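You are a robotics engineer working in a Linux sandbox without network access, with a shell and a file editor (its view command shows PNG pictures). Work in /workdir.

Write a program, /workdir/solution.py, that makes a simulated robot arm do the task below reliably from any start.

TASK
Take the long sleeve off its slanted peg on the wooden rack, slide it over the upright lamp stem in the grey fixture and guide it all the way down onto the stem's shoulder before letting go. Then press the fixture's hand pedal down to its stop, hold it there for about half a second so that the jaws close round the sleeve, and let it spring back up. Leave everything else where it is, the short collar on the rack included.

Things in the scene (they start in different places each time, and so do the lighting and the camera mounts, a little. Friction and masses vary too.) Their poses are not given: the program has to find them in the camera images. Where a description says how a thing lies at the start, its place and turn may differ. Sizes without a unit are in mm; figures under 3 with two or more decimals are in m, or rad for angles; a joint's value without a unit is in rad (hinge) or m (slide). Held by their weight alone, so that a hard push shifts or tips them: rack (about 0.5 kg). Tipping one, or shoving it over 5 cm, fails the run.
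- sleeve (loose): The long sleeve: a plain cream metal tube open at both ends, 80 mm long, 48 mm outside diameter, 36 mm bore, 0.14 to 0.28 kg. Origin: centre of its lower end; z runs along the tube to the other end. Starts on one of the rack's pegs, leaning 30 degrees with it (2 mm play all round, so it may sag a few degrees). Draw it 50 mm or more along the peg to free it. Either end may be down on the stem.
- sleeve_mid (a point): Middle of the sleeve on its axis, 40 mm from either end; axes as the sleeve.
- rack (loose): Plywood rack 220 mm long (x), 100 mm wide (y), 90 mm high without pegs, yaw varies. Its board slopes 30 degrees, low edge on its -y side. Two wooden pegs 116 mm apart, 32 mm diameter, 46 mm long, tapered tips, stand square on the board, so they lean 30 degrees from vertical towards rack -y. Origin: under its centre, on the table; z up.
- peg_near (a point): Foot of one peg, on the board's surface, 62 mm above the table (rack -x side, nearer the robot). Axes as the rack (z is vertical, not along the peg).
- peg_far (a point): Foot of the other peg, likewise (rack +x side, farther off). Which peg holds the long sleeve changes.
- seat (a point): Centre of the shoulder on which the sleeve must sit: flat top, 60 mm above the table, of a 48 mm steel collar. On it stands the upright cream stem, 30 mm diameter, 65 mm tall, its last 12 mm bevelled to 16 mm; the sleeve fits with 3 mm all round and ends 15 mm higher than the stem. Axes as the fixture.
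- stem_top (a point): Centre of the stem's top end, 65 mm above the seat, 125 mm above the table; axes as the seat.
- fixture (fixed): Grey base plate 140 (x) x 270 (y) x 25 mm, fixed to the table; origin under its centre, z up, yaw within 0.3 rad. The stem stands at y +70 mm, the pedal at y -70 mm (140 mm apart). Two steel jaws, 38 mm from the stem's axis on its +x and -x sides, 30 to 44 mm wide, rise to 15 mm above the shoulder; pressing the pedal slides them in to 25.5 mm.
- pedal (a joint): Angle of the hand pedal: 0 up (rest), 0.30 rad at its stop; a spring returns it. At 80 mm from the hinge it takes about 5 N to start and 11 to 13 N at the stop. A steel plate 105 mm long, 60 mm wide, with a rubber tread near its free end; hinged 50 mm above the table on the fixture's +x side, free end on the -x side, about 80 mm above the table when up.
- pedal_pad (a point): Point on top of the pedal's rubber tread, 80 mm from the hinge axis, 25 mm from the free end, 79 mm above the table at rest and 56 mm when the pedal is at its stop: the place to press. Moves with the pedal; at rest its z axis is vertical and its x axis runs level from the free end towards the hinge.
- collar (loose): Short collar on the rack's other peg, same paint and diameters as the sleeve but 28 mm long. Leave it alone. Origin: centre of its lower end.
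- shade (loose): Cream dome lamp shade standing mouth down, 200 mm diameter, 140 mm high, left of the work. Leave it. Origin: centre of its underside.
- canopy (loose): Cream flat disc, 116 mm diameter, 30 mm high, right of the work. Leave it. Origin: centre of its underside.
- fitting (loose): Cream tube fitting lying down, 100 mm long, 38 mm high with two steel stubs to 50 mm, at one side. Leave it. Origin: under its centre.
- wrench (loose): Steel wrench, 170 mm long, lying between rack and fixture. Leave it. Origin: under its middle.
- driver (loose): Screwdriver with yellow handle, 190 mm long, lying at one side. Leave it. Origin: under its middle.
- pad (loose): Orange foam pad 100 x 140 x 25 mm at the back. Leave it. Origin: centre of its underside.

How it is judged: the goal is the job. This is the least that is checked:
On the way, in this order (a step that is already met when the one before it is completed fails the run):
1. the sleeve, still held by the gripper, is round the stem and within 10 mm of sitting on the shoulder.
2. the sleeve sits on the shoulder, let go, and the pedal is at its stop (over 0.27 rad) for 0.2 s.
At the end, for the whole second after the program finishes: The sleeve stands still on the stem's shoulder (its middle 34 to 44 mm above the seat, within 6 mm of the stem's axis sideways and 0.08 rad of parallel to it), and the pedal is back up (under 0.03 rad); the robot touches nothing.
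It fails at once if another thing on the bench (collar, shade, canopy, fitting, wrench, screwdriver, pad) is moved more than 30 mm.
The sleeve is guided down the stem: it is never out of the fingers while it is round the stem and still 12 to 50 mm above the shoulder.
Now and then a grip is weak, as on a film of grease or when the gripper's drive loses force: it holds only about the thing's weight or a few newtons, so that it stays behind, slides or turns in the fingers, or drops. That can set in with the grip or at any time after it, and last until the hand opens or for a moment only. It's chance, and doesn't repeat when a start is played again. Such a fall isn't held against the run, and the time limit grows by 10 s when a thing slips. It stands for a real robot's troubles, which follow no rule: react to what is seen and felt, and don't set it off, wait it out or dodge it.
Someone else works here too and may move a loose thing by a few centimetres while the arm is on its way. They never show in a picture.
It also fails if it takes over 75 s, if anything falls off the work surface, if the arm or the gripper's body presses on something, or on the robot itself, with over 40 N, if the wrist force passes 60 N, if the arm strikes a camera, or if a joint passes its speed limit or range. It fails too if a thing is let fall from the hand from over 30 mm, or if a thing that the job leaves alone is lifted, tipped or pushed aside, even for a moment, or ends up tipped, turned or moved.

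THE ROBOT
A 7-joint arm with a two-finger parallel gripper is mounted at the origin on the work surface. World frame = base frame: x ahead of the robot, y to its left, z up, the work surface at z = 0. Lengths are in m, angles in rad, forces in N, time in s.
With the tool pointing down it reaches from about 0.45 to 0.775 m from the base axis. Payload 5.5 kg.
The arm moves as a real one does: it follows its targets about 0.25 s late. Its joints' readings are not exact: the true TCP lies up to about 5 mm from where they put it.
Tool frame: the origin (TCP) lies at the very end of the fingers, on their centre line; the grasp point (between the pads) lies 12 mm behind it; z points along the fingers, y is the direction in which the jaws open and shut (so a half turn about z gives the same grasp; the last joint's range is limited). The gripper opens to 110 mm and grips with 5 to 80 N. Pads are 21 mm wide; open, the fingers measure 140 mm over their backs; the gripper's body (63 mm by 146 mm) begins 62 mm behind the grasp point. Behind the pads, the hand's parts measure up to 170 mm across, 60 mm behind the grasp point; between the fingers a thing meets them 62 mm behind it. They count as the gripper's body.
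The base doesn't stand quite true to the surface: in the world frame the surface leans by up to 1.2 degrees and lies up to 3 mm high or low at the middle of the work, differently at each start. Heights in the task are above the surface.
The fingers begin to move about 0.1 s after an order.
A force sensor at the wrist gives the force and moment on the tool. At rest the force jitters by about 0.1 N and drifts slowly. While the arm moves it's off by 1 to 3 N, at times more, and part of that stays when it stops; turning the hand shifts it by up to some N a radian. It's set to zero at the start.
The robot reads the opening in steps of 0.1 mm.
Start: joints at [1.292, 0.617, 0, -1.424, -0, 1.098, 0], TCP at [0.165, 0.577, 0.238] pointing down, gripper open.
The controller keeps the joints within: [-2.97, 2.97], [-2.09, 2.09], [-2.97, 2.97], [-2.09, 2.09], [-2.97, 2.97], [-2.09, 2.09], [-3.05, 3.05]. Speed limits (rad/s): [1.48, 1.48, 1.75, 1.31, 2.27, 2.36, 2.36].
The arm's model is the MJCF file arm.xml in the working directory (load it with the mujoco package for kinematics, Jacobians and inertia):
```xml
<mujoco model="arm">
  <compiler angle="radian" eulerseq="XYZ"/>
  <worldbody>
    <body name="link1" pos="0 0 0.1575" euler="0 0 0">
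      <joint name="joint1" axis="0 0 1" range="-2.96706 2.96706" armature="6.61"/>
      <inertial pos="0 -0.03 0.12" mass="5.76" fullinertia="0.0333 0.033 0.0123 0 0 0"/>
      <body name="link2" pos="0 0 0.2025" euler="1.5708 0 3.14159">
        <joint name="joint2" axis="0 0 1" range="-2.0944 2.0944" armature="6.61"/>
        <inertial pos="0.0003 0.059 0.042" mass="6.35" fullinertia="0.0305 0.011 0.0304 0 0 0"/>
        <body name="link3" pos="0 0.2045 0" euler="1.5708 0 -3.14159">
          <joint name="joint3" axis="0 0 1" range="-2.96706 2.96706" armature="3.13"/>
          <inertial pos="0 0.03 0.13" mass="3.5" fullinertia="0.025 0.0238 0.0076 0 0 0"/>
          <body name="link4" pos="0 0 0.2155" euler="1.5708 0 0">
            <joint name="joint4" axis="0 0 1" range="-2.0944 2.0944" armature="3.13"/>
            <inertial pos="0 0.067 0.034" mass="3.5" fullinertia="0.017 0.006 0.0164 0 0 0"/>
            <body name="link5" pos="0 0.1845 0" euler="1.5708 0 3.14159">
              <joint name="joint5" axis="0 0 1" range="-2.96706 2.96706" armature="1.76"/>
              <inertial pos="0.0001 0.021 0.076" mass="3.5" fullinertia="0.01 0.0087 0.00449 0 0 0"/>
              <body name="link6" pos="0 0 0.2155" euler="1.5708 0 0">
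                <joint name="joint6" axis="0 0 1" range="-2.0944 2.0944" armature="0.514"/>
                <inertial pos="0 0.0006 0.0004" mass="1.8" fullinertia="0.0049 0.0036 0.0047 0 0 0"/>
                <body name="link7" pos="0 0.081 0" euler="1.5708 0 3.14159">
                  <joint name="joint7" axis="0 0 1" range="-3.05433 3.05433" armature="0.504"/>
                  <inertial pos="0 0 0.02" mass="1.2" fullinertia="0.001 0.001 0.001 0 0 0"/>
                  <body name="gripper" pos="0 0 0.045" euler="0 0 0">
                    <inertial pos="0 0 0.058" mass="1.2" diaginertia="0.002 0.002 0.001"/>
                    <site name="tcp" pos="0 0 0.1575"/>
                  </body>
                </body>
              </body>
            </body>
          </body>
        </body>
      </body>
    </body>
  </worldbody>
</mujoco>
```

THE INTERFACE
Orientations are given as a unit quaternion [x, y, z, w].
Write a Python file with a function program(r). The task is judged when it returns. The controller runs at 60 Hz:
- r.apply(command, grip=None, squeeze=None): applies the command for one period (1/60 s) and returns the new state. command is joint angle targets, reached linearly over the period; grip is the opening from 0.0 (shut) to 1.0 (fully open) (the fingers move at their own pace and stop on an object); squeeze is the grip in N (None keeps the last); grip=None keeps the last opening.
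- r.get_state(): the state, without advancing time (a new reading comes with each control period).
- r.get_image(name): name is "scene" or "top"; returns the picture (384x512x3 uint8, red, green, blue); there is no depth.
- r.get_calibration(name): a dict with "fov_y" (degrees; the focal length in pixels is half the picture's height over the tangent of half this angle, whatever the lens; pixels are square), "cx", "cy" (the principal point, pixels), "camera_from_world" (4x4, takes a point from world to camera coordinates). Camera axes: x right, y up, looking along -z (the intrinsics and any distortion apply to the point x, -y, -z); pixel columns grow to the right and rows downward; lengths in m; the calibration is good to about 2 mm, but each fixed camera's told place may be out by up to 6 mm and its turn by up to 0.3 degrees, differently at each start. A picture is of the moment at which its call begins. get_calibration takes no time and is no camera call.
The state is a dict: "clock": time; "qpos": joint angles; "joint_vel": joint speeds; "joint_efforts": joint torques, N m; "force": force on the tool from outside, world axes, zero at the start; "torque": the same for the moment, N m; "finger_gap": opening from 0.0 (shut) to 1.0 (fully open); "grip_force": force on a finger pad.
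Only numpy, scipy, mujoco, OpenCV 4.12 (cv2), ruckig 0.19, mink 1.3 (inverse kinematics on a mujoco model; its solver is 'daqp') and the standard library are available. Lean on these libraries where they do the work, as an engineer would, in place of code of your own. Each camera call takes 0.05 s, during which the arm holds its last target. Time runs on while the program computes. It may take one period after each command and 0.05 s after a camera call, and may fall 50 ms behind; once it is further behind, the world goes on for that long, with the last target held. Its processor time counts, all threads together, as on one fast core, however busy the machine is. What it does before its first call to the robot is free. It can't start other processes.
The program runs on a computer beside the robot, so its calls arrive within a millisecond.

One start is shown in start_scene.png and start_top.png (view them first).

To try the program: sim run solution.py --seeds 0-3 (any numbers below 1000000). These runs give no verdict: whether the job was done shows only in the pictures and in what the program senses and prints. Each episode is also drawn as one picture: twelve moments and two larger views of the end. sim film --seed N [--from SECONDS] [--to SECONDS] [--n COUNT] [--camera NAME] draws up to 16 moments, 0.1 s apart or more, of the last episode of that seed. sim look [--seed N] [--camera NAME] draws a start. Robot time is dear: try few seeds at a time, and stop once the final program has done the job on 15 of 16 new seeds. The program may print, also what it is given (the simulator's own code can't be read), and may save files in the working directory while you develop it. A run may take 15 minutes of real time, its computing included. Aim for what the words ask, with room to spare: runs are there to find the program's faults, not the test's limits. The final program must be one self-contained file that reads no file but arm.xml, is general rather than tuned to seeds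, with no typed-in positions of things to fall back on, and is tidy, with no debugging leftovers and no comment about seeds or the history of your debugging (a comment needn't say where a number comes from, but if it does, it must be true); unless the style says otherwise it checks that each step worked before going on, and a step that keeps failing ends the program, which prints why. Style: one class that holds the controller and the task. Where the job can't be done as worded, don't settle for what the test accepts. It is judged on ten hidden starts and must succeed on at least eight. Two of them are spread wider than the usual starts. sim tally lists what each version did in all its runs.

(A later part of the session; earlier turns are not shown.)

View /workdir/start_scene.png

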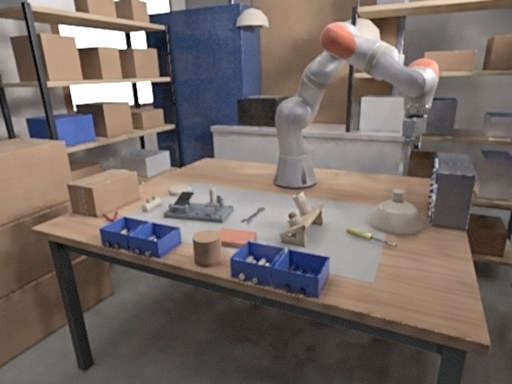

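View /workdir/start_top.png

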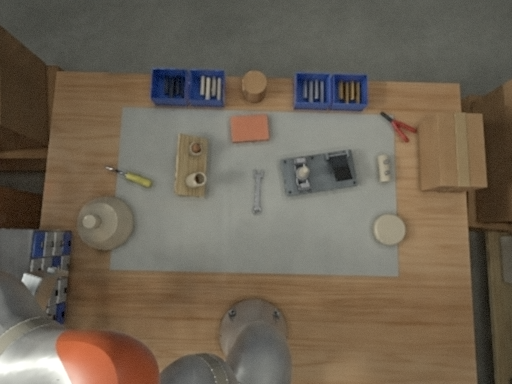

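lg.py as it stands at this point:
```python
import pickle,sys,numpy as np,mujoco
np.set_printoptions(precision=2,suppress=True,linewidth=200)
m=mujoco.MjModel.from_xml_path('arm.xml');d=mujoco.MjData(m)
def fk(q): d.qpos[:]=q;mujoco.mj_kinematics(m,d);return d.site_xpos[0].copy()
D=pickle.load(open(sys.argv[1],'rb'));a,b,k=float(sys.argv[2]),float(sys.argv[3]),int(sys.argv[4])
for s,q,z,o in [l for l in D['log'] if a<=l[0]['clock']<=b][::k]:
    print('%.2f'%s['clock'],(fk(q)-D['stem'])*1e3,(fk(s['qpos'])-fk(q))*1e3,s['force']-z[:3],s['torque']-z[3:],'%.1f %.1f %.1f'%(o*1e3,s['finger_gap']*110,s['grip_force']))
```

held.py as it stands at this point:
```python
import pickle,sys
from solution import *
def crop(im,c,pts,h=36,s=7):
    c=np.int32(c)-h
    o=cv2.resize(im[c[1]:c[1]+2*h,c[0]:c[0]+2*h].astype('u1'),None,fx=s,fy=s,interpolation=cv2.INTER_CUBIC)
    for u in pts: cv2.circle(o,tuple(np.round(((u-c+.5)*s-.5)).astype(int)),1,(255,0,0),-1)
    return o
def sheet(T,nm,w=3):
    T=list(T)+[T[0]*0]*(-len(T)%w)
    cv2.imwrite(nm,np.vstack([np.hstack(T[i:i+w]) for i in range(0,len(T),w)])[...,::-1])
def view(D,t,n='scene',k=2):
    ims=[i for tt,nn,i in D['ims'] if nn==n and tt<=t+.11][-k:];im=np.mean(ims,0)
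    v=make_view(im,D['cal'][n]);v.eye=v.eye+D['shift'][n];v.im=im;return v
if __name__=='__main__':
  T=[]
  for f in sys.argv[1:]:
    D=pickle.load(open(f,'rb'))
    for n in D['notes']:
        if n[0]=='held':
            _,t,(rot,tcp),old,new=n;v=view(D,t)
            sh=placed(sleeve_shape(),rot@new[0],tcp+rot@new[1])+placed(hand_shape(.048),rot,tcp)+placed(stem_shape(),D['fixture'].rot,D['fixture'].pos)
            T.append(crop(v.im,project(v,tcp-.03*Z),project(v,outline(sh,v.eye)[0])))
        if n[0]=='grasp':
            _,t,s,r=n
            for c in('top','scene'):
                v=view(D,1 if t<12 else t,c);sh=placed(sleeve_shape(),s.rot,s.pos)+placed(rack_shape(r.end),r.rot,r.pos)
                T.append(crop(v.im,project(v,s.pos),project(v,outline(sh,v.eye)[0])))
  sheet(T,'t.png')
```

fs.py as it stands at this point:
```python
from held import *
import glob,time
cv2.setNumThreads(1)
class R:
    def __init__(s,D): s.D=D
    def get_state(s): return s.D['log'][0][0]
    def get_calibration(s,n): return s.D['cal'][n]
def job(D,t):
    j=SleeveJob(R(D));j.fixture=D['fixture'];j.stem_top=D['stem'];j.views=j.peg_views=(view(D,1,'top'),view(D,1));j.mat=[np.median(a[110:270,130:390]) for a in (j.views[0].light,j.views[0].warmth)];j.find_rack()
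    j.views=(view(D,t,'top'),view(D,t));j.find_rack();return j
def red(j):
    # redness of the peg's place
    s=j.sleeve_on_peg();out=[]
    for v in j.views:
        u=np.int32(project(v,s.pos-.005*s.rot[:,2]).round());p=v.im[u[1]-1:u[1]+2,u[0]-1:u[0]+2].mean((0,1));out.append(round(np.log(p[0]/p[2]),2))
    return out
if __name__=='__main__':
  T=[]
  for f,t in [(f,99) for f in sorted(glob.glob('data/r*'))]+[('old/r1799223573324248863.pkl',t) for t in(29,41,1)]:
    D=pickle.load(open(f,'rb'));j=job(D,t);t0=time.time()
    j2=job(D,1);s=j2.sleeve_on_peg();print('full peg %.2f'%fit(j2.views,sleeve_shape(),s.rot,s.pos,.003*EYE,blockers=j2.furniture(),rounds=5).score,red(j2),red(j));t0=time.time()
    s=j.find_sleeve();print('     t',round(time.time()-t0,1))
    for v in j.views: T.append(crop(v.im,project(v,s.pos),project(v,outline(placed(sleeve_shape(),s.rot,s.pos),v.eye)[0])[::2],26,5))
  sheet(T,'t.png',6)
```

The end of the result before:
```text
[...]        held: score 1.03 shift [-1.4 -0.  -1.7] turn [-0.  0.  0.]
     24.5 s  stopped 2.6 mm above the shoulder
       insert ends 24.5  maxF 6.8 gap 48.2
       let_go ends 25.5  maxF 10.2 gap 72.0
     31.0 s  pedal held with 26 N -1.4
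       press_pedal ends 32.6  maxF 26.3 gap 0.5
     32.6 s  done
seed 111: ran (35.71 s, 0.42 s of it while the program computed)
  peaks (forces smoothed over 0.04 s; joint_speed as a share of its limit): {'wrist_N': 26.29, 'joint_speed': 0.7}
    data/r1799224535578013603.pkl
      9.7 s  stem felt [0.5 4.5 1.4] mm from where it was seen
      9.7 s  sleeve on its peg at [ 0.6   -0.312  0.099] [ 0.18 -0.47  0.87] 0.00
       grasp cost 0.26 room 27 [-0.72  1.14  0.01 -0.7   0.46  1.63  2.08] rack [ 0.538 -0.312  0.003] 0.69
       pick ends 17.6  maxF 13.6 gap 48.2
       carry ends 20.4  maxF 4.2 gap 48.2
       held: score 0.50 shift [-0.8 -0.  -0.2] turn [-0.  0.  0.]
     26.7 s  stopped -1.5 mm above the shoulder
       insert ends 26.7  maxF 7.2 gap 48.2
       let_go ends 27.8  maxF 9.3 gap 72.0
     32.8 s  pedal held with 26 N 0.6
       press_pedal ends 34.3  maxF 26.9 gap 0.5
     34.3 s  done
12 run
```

```bash
cd /workdir; python lg.py data/r1799224431515215928.pkl 21.5 30.3 12; python - <<'E'
import pickle,glob,numpy as np
for f in sorted(glob.glob('data/r*')+glob.glob('old/r*')):
    D=pickle.load(open(f,'rb'));N={n[0]:n[1] for n in D['notes'][::-1]}
    g=[l[0]['grip_force'] for l in D['log'] if N['carry']-1.8<l[0]['clock']<N['let_go']];print(round(min(g),1),end=' ')
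E
python held.py data/r1799224431515215928.pkl data/r1799224535578013603.pkl data/r1799224421448237288.pkl
```

View /workdir/t.png

```text
21.51 [-0. -0. 95.] [ 0.18 -1.23 -0.14] [-0.72  2.55 -1.44] [ 0.69 -0.26 -0.1 ] 0.0 48.2 18.0
21.89 [-0.   0.  94.8] [-0.06 -0.02  0.08] [-0.61  1.64 -1.95] [ 0.64 -0.28 -0.1 ] 0.0 48.2 18.0
22.09 [-0.06  0.25 84.45] [ 0.06 -0.14  7.04] [ 0.01  2.09 -0.39] [ 0.63 -0.27 -0.1 ] 0.0 48.2 18.0
22.29 [-0.17  0.71 64.59] [ 0.04 -0.27 10.79] [-0.52  1.71 -1.62] [ 0.63 -0.27 -0.09] 0.0 48.2 18.0
22.49 [-0.27  1.13 46.92] [ 0.03 -0.23  9.02] [-0.57  2.52 -2.64] [ 0.63 -0.26 -0.1 ] 0.0 48.2 18.0
22.69 [-0.29  1.21 43.53] [-0.14 -0.09  1.18] [-0.43  2.16 -2.4 ] [ 0.63 -0.27 -0.1 ] 0.0 48.2 18.0
22.89 [-0.29  1.21 43.53] [-0.07 -0.04 -0.06] [-0.83  2.13 -1.82] [ 0.63 -0.28 -0.11] 0.0 48.2 18.0
23.09 [-0.29  1.21 41.2 ] [-0.04 -0.02  1.31] [ 0.15 -0.13  0.28] [0.   0.01 0.  ] 0.0 48.2 18.0
23.29 [-0.29  1.21 38.21] [-0.05 -0.03  1.55] [ 0.29 -0.04 -0.04] [0.   0.02 0.02] 0.0 48.2 18.0
23.49 [-0.29  1.21 35.31] [-0.06 -0.03  1.5 ] [-0.18 -0.69 -0.09] [0.01 0.01 0.01] 0.0 48.2 18.0
23.69 [-0.29  1.21 32.33] [-0.06 -0.03  1.53] [-0.25 -0.67  0.09] [ 0.01 -0.   -0.  ] 0.0 48.2 18.0
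23.89 [-0.29  1.21 29.38] [-0.07 -0.03  1.53] [ 0.1  -0.28  0.04] [ 0.01 -0.   -0.01] 0.0 48.2 18.0
24.09 [-0.29  1.21 26.4 ] [-0.06 -0.03  1.55] [ 0.16 -0.57 -0.35] [0.01 0.02 0.01] 0.0 48.2 18.0
24.29 [-0.29  1.21 23.42] [-0.07 -0.04  1.53] [ 0.37 -0.34 -0.11] [0.   0.01 0.02] 0.0 48.2 18.0
24.49 [-0.29  1.21 20.04] [-0.05 -0.03  1.82] [ 0.61 -0.71  0.01] [0.02 0.01 0.03] 0.0 48.2 18.0
24.69 [-0.29  1.21 16.02] [-0.06 -0.03  2.16] [ 0.43 -0.21  0.06] [-0.    0.    0.01] 0.0 48.2 18.0
24.89 [-0.29  1.21 11.26] [-0.06 -0.03  2.59] [ 0.45 -0.12 -0.51] [0.02 0.01 0.01] 0.0 48.2 18.0
25.09 [-0.29  1.21  6.28] [-0.07 -0.03  2.65] [ 0.3  -0.18  0.24] [0. 0. 0.] 0.0 48.2 18.0
25.29 [-0.29  1.21  1.32] [-0.07 -0.03  2.66] [-0.26 -0.51  0.29] [-0.    0.01  0.01] 0.0 48.2 18.0
25.49 [-0.29  1.21 -3.59] [-0.07 -0.02  2.65] [-0.02 -0.04 -0.09] [ 0. -0.  0.] 0.0 48.2 18.0
25.69 [-0.29  1.21 -8.57] [-0.06 -0.05  2.66] [ 0.4  -0.07  0.22] [0.01 0.01 0.02] 0.0 48.2 18.0
25.89 [ -0.29   1.21 -13.46] [-0.06 -0.04  2.65] [ 0.44 -0.46 -0.16] [0.02 0.01 0.01] 0.0 48.2 18.0
26.09 [ -0.29   1.21 -18.45] [-0.06 -0.04  2.67] [ 0.6  -0.57 -0.22] [0.02 0.   0.01] 0.0 48.2 18.0
26.29 [ -0.29   1.21 -23.16] [-0.06 -0.04  2.4 ] [ 0.17 -0.44  0.47] [0.   0.01 0.01] 0.0 48.2 18.0
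26.49 [ -0.29   1.21 -25.36] [-0.08 -0.05  0.97] [ 0.45 -0.01  0.  ] [0.   0.01 0.01] 0.0 48.2 18.0
26.69 [ -0.29   1.21 -26.36] [-0.08 -0.03  0.47] [ 0.47 -0.16 -0.14] [0.02 0.02 0.02] 0.0 48.2 18.0
26.89 [ -0.29   1.21 -27.36] [-0.07 -0.04  0.44] [ 0.49 -0.1   0.  ] [0.02 0.01 0.02] 0.0 48.2 18.0
27.09 [ -0.29   1.21 -28.36] [-0.07 -0.05  0.44] [ 0.23 -0.   -0.2 ] [0.01 0.01 0.01] 0.0 48.2 18.0
27.29 [ -0.29   1.21 -29.36] [-0.07 -0.03  0.45] [ 0.33  0.11 -0.25] [0.01 0.01 0.01] 0.0 48.2 18.0
27.49 [ -0.29   1.21 -30.36] [-0.07 -0.04  0.44] [ 0.41 -0.21 -0.39] [0.01 0.01 0.02] 0.0 48.2 18.0
27.69 [ -0.29   1.21 -31.25] [0.03 0.01 0.48] [ 0.89 -0.31  3.77] [-0.04 -0.1   0.01] 0.0 48.2 18.0
27.89 [ -0.27   1.2  -31.69] [0.12 0.01 0.4 ] [ 0.8  -0.13  4.81] [-0.02 -0.09  0.02] 0.0 48.2 18.0
28.09 [ -0.27   1.2  -32.11] [0.11 0.04 0.37] [ 0.86 -0.02  4.81] [-0.01 -0.07  0.01] 0.0 48.2 18.0
28.29 [ -0.27   1.2  -32.52] [0.11 0.03 0.37] [ 0.66 -0.32  4.77] [-0.02 -0.04  0.01] 0.0 48.2 18.0
28.49 [ -0.27   1.2  -32.92] [0.1  0.01 0.36] [ 0.69 -0.15  4.63] [-0.02 -0.02  0.02] 0.0 48.2 18.0
28.69 [ -0.27   1.2  -33.33] [0.1  0.03 0.37] [ 0.23 -0.44  4.66] [-0.03  0.    0.02] 0.0 48.2 18.0
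28.89 [ -0.27   1.2  -33.76] [0.08 0.03 0.36] [ 0.58 -0.13  4.48] [-0.03  0.04  0.03] 0.0 48.2 18.0
29.09 [ -0.27   1.2  -34.19] [0.07 0.03 0.37] [ 0.35 -0.37  4.56] [-0.03  0.05  0.02] 0.0 48.2 18.0
29.29 [ -0.27   1.2  -34.62] [0.06 0.04 0.36] [ 0.37 -0.5   4.69] [-0.04  0.07  0.02] 0.0 48.2 18.0
29.49 [ -0.27   1.2  -35.07] [0.07 0.02 0.37] [ 0.28 -0.44  4.44] [-0.03  0.07  0.02] 0.0 48.2 18.0
29.69 [ -0.28   1.19 -35.51] [0.07 0.01 0.36] [ 0.3  -0.59  4.34] [-0.05  0.08  0.02] 0.0 48.2 18.0
29.89 [ -0.29   1.19 -35.97] [0.06 0.02 0.37] [ 0.5  -0.41  4.39] [-0.05  0.08  0.03] 0.0 48.2 18.0
30.09 [ -0.3    1.18 -36.44] [0.06 0.01 0.37] [ 0.33 -0.48  6.48] [-0.13  0.18  0.03] 0.0 48.0 18.0
30.29 [ -0.31   1.17 -36.46] [0.04 0.01 0.11] [ 0.34 -0.4   1.91] [ 0.01 -0.    0.02] 72.0 61.5 0.0
18.0 18.0 18.0 18.0 18.0 18.0 18.0 18.0 18.0 17.9 18.0 18.0 22.0 22.0 22.0 22.0 22.0 21.9 22.0 21.9 22.0 22.0 22.0
```

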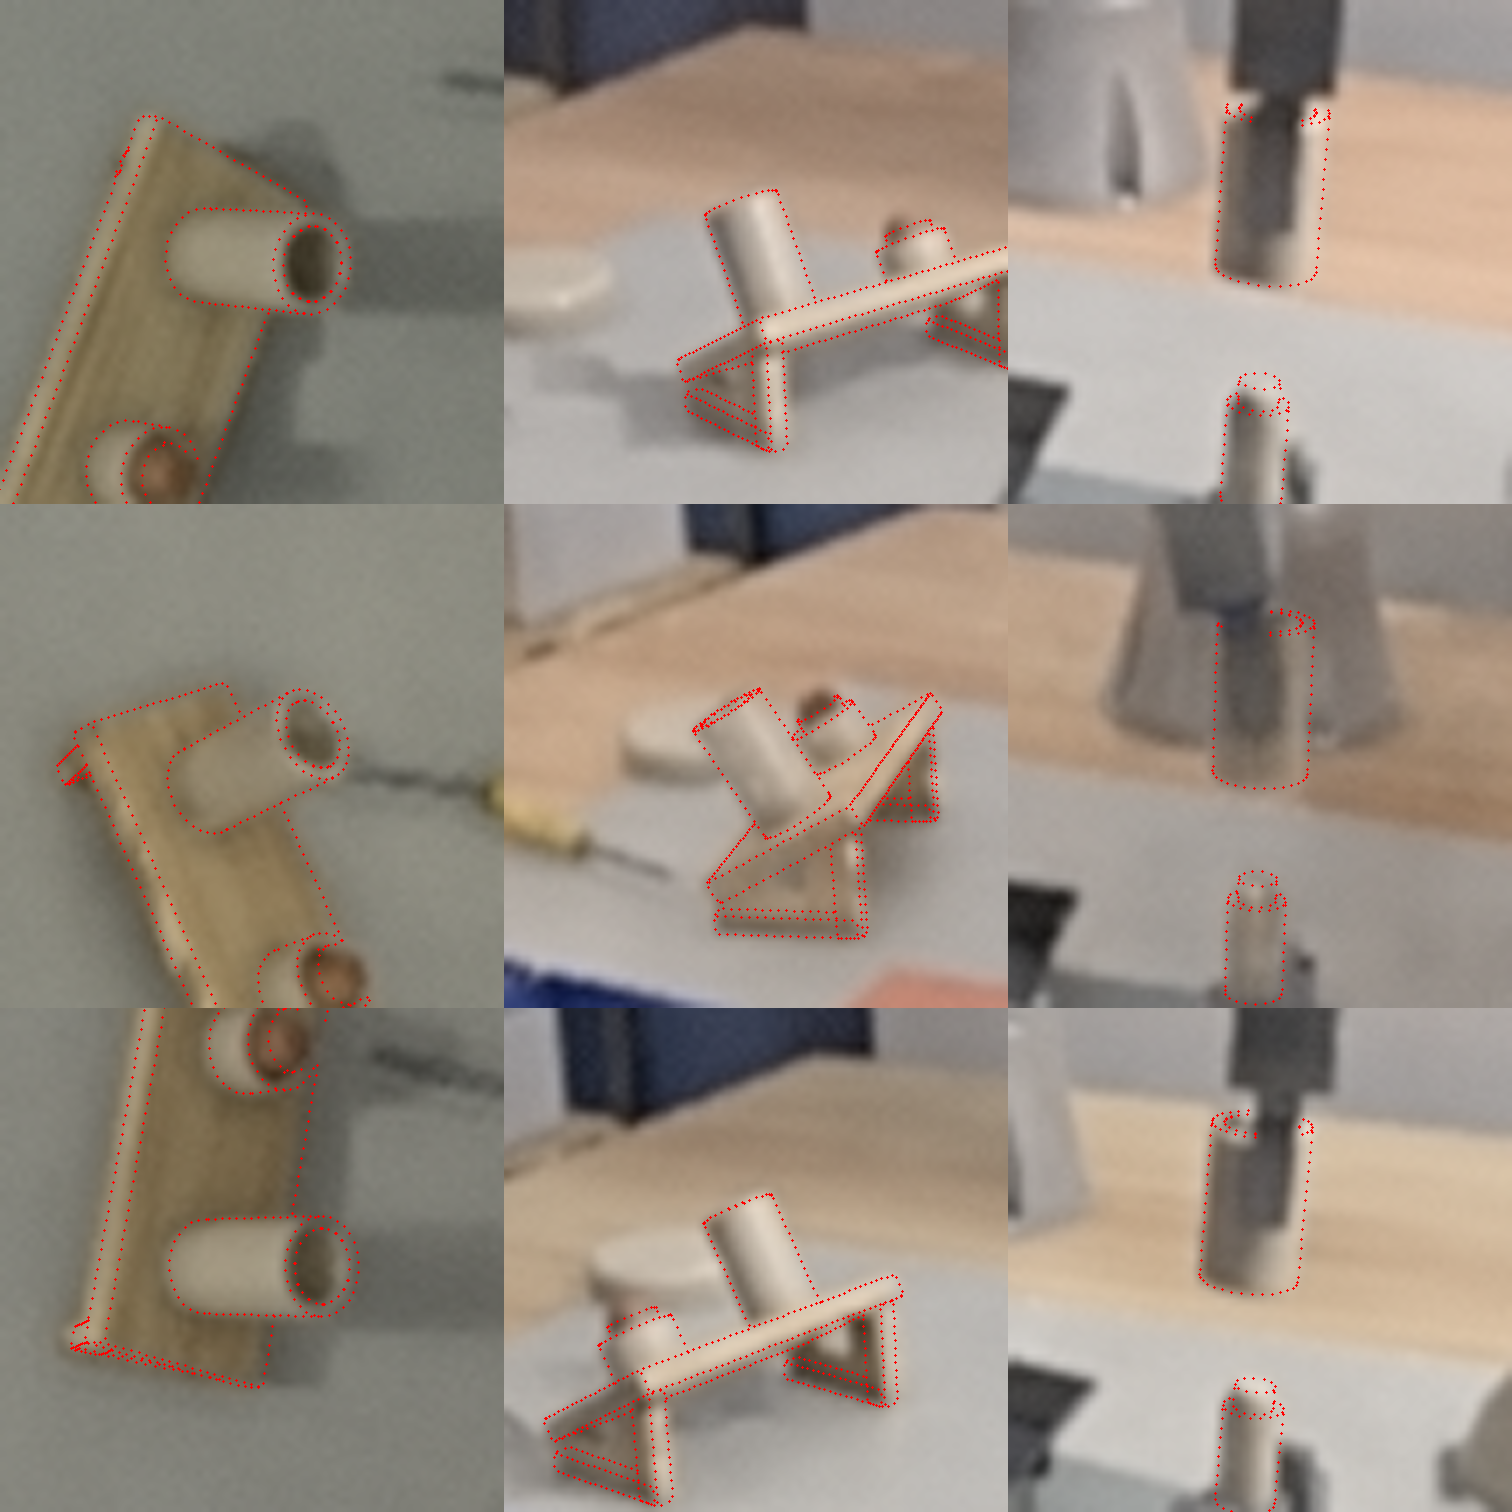

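```bash
cd /workdir; cat > hs.py <<'E'
from fs import *
for f in sorted(glob.glob('data/r*')+glob.glob('drops/r*')+glob.glob('old/r*')):
    D=pickle.load(open(f,'rb'))
    for n in D['notes']:
        if n[0]!='held':continue
        _,t,tool,old,new=n;j=SleeveJob(R(D));j.tool=lambda:tool;out=''
        for v in (view(D,t),changes(view(D,1),view(D,t))):
            j.in_hand=old;j.snap=lambda n:v;g=j.see_held_sleeve()
            out+=' | %.2f %s %5.1f'%(g.score,np.array2string((j.in_hand[1]-old[1])*1e3,formatter={'all':lambda x:'%5.1f'%x}),np.degrees(Rotation.from_matrix(j.in_hand[0]@old[0].T).as_rotvec())[1])
        print(out)
E
OMP_NUM_THREADS=1 python hs.py
cat > shove.txt <<'E'
_fr=Dev.find_rack
def _fr2(self):
    _fr(self)
    if not hasattr(self,'shoved'):
        self.shoved=True; Rr,p=self.rack.rot,self.rack.pos
        a=p+Rr@[-.14,0.0,.035]; q=self.nearest([self.reach(frame(-Z,s*Rr[:,1]),a+.16*Z,a) for s in(1,-1)])
        self.set_fingers(0); self.travel(q); self.line(a); self.line(a+Rr@[.042,0,0],speed=.03); self.line(a); self.rise(); self.say('SHOVED')
Dev.find_rack=_fr2
E
. mk.sh; mk shove.txt; mv data/r* old; sim run dev.py --seeds 110 | grep -v drawn
```

```text
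 | 1.01 [  3.7  -0.0  -2.1]   0.0 | 0.99 [  3.6  -0.0  -1.8]   0.0
 | 0.93 [  4.4   0.0   0.8]  -0.0 | 0.91 [  3.6   0.0   0.8]  -0.0
 | 1.28 [ -0.2  -0.0   3.5]   0.0 | 1.27 [ -0.0  -0.0   3.4]   0.0
 | 1.06 [ -2.2  -0.0  -3.7]  -0.0 | 1.04 [ -2.2  -0.0  -3.9]  -0.0
 | 1.09 [  7.7   0.0   1.8]  -0.0 | 1.06 [  7.6   0.0   1.4]  -0.0
 | 1.09 [  1.2   0.0  -0.5]   0.0 | 1.06 [  1.3   0.0  -0.7]   0.0
 | 1.15 [  5.6  -0.0  -0.4]  -0.0 | 1.14 [  5.6  -0.0  -0.4]  -0.0
 | 1.13 [ -0.5  -0.0  -1.6]  -0.0 | 1.12 [ -0.5  -0.0  -1.6]  -0.0
 | 1.01 [  0.7   0.0   3.1]   0.0 | 0.95 [  1.0   0.0   2.1]   0.0
 | 1.03 [ -1.6  -0.0  -1.8]   0.0 | 1.01 [ -1.6  -0.0  -1.9]   0.0
 | 1.03 [ -1.4  -0.0  -1.7]   0.0 | 1.02 [ -1.5  -0.0  -1.7]   0.0
 | 0.50 [ -0.8  -0.0  -0.2]   0.0 | 0.48 [ -0.4   0.0  -0.5]   0.0
 | 1.21 [ -4.1  -0.0   3.3]   0.0 | 1.17 [ -3.9  -0.0   3.3]   0.0
 | 1.12 [ -2.9   0.0   2.6]   0.0 | 1.08 [ -2.9   0.0   2.6]   0.0
 | 1.10 [-10.9   0.0  -4.0] -13.6 | 0.96 [-10.7   0.0  -3.7] -13.3
 | 1.23 [ -5.1   0.0  -0.6]  -0.0 | 1.21 [ -5.6   0.0  -0.1]  -0.0
 | 0.88 [  4.5  -0.0  -9.5]   0.0 | 0.87 [  4.7  -0.0  -9.6]   0.0
 | 1.09 [  4.0  -0.0   0.5]  -0.0 | 1.07 [  3.7  -0.0   0.1]  -0.0
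 | 0.78 [  0.5   0.0  -0.8]   0.0 | 0.76 [  0.4   0.0  -1.2]   0.0
 | 0.86 [ -3.6  -0.0   1.8]  -0.0 | 0.84 [ -3.4  -0.0   1.9]  -0.0
 | 1.14 [  2.8   0.0  -0.1]   0.0 | 1.11 [  2.7   0.0  -0.2]   0.0
 | 0.92 [ -2.8   0.0  -0.4]  -1.8 | 0.91 [ -2.7   0.0  -0.2]  -2.0
 | 0.91 [ -1.6  -0.0  -2.1]  -0.0 | 0.90 [ -1.7  -0.0  -2.0]  -0.0
 | 1.02 [  6.2  -0.0  -2.4]   0.0 | 1.01 [  6.2  -0.0  -2.4]   0.0
 | 1.01 [ -2.7   0.0   0.2]  -0.0 | 1.00 [ -2.7   0.0   0.2]  -0.0
 | 1.10 [  0.7   0.0   0.3]  -0.0 | 1.06 [  0.6   0.0   0.2]  -0.0
 | 0.95 [ -4.0   0.0  -0.9]   0.0 | 0.94 [ -3.9   0.0  -0.4]   0.0
 | 0.80 [  2.3   0.0  -1.2]   0.1 | 0.78 [  2.3   0.0  -1.5]  -0.2
seed 110: ran (45.26 s, 0.84 s of it while the program computed)
  peaks (forces smoothed over 0.04 s; joint_speed as a share of its limit): {'wrist_N': 25.25, 'joint_speed': 0.7}
  printed:
    data/r1799224661071587371.pkl
      9.3 s  stem felt [ 9.9 -4.2  2.1] mm from where it was seen
       touch_off ends 9.3  maxF 18.8 gap 0.5
     15.0 s  SHOVED
     15.0 s  sleeve on its peg at [0.558 0.197 0.099] [ 0.02 -0.5   0.87] 0.00
       grasp cost 0.00 room 26 [ 0.02  0.67  0.03 -1.6   0.63  0.98 -0.39] rack [0.615 0.222 0.003] 0.86
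       like 0.43 0.83
       pick ends 16.9  maxF 3.5 gap 85.0
     16.9 s  the sleeve has been moved
     19.8 s  sleeve on its peg at [0.576 0.198 0.099] [ 0.02 -0.5   0.87] 0.00
       grasp cost 0.00 room 26 [ 0.02  0.7   0.02 -1.54  0.62  1.   -0.37] rack [0.634 0.222 0.003] 0.88
       like 0.99 0.99
       like 0.95 0.95
       pick ends 28.1  maxF 6.0 gap 48.2
       carry ends 30.1  maxF 5.8 gap 48.2
       held: score 1.02 shift [-1.6 -0.  -1.8] turn [-0. -0.  0.]
     35.7 s  stopped 2.5 mm above the shoulder
       insert ends 35.7  maxF 7.5 gap 48.2
       let_go ends 36.8  maxF 9.7 gap 72.0
     42.3 s  pedal held with 25 N -1.4
       press_pedal ends 43.9  maxF 25.9 gap 0.5
     43.9 s  done
1 run
```

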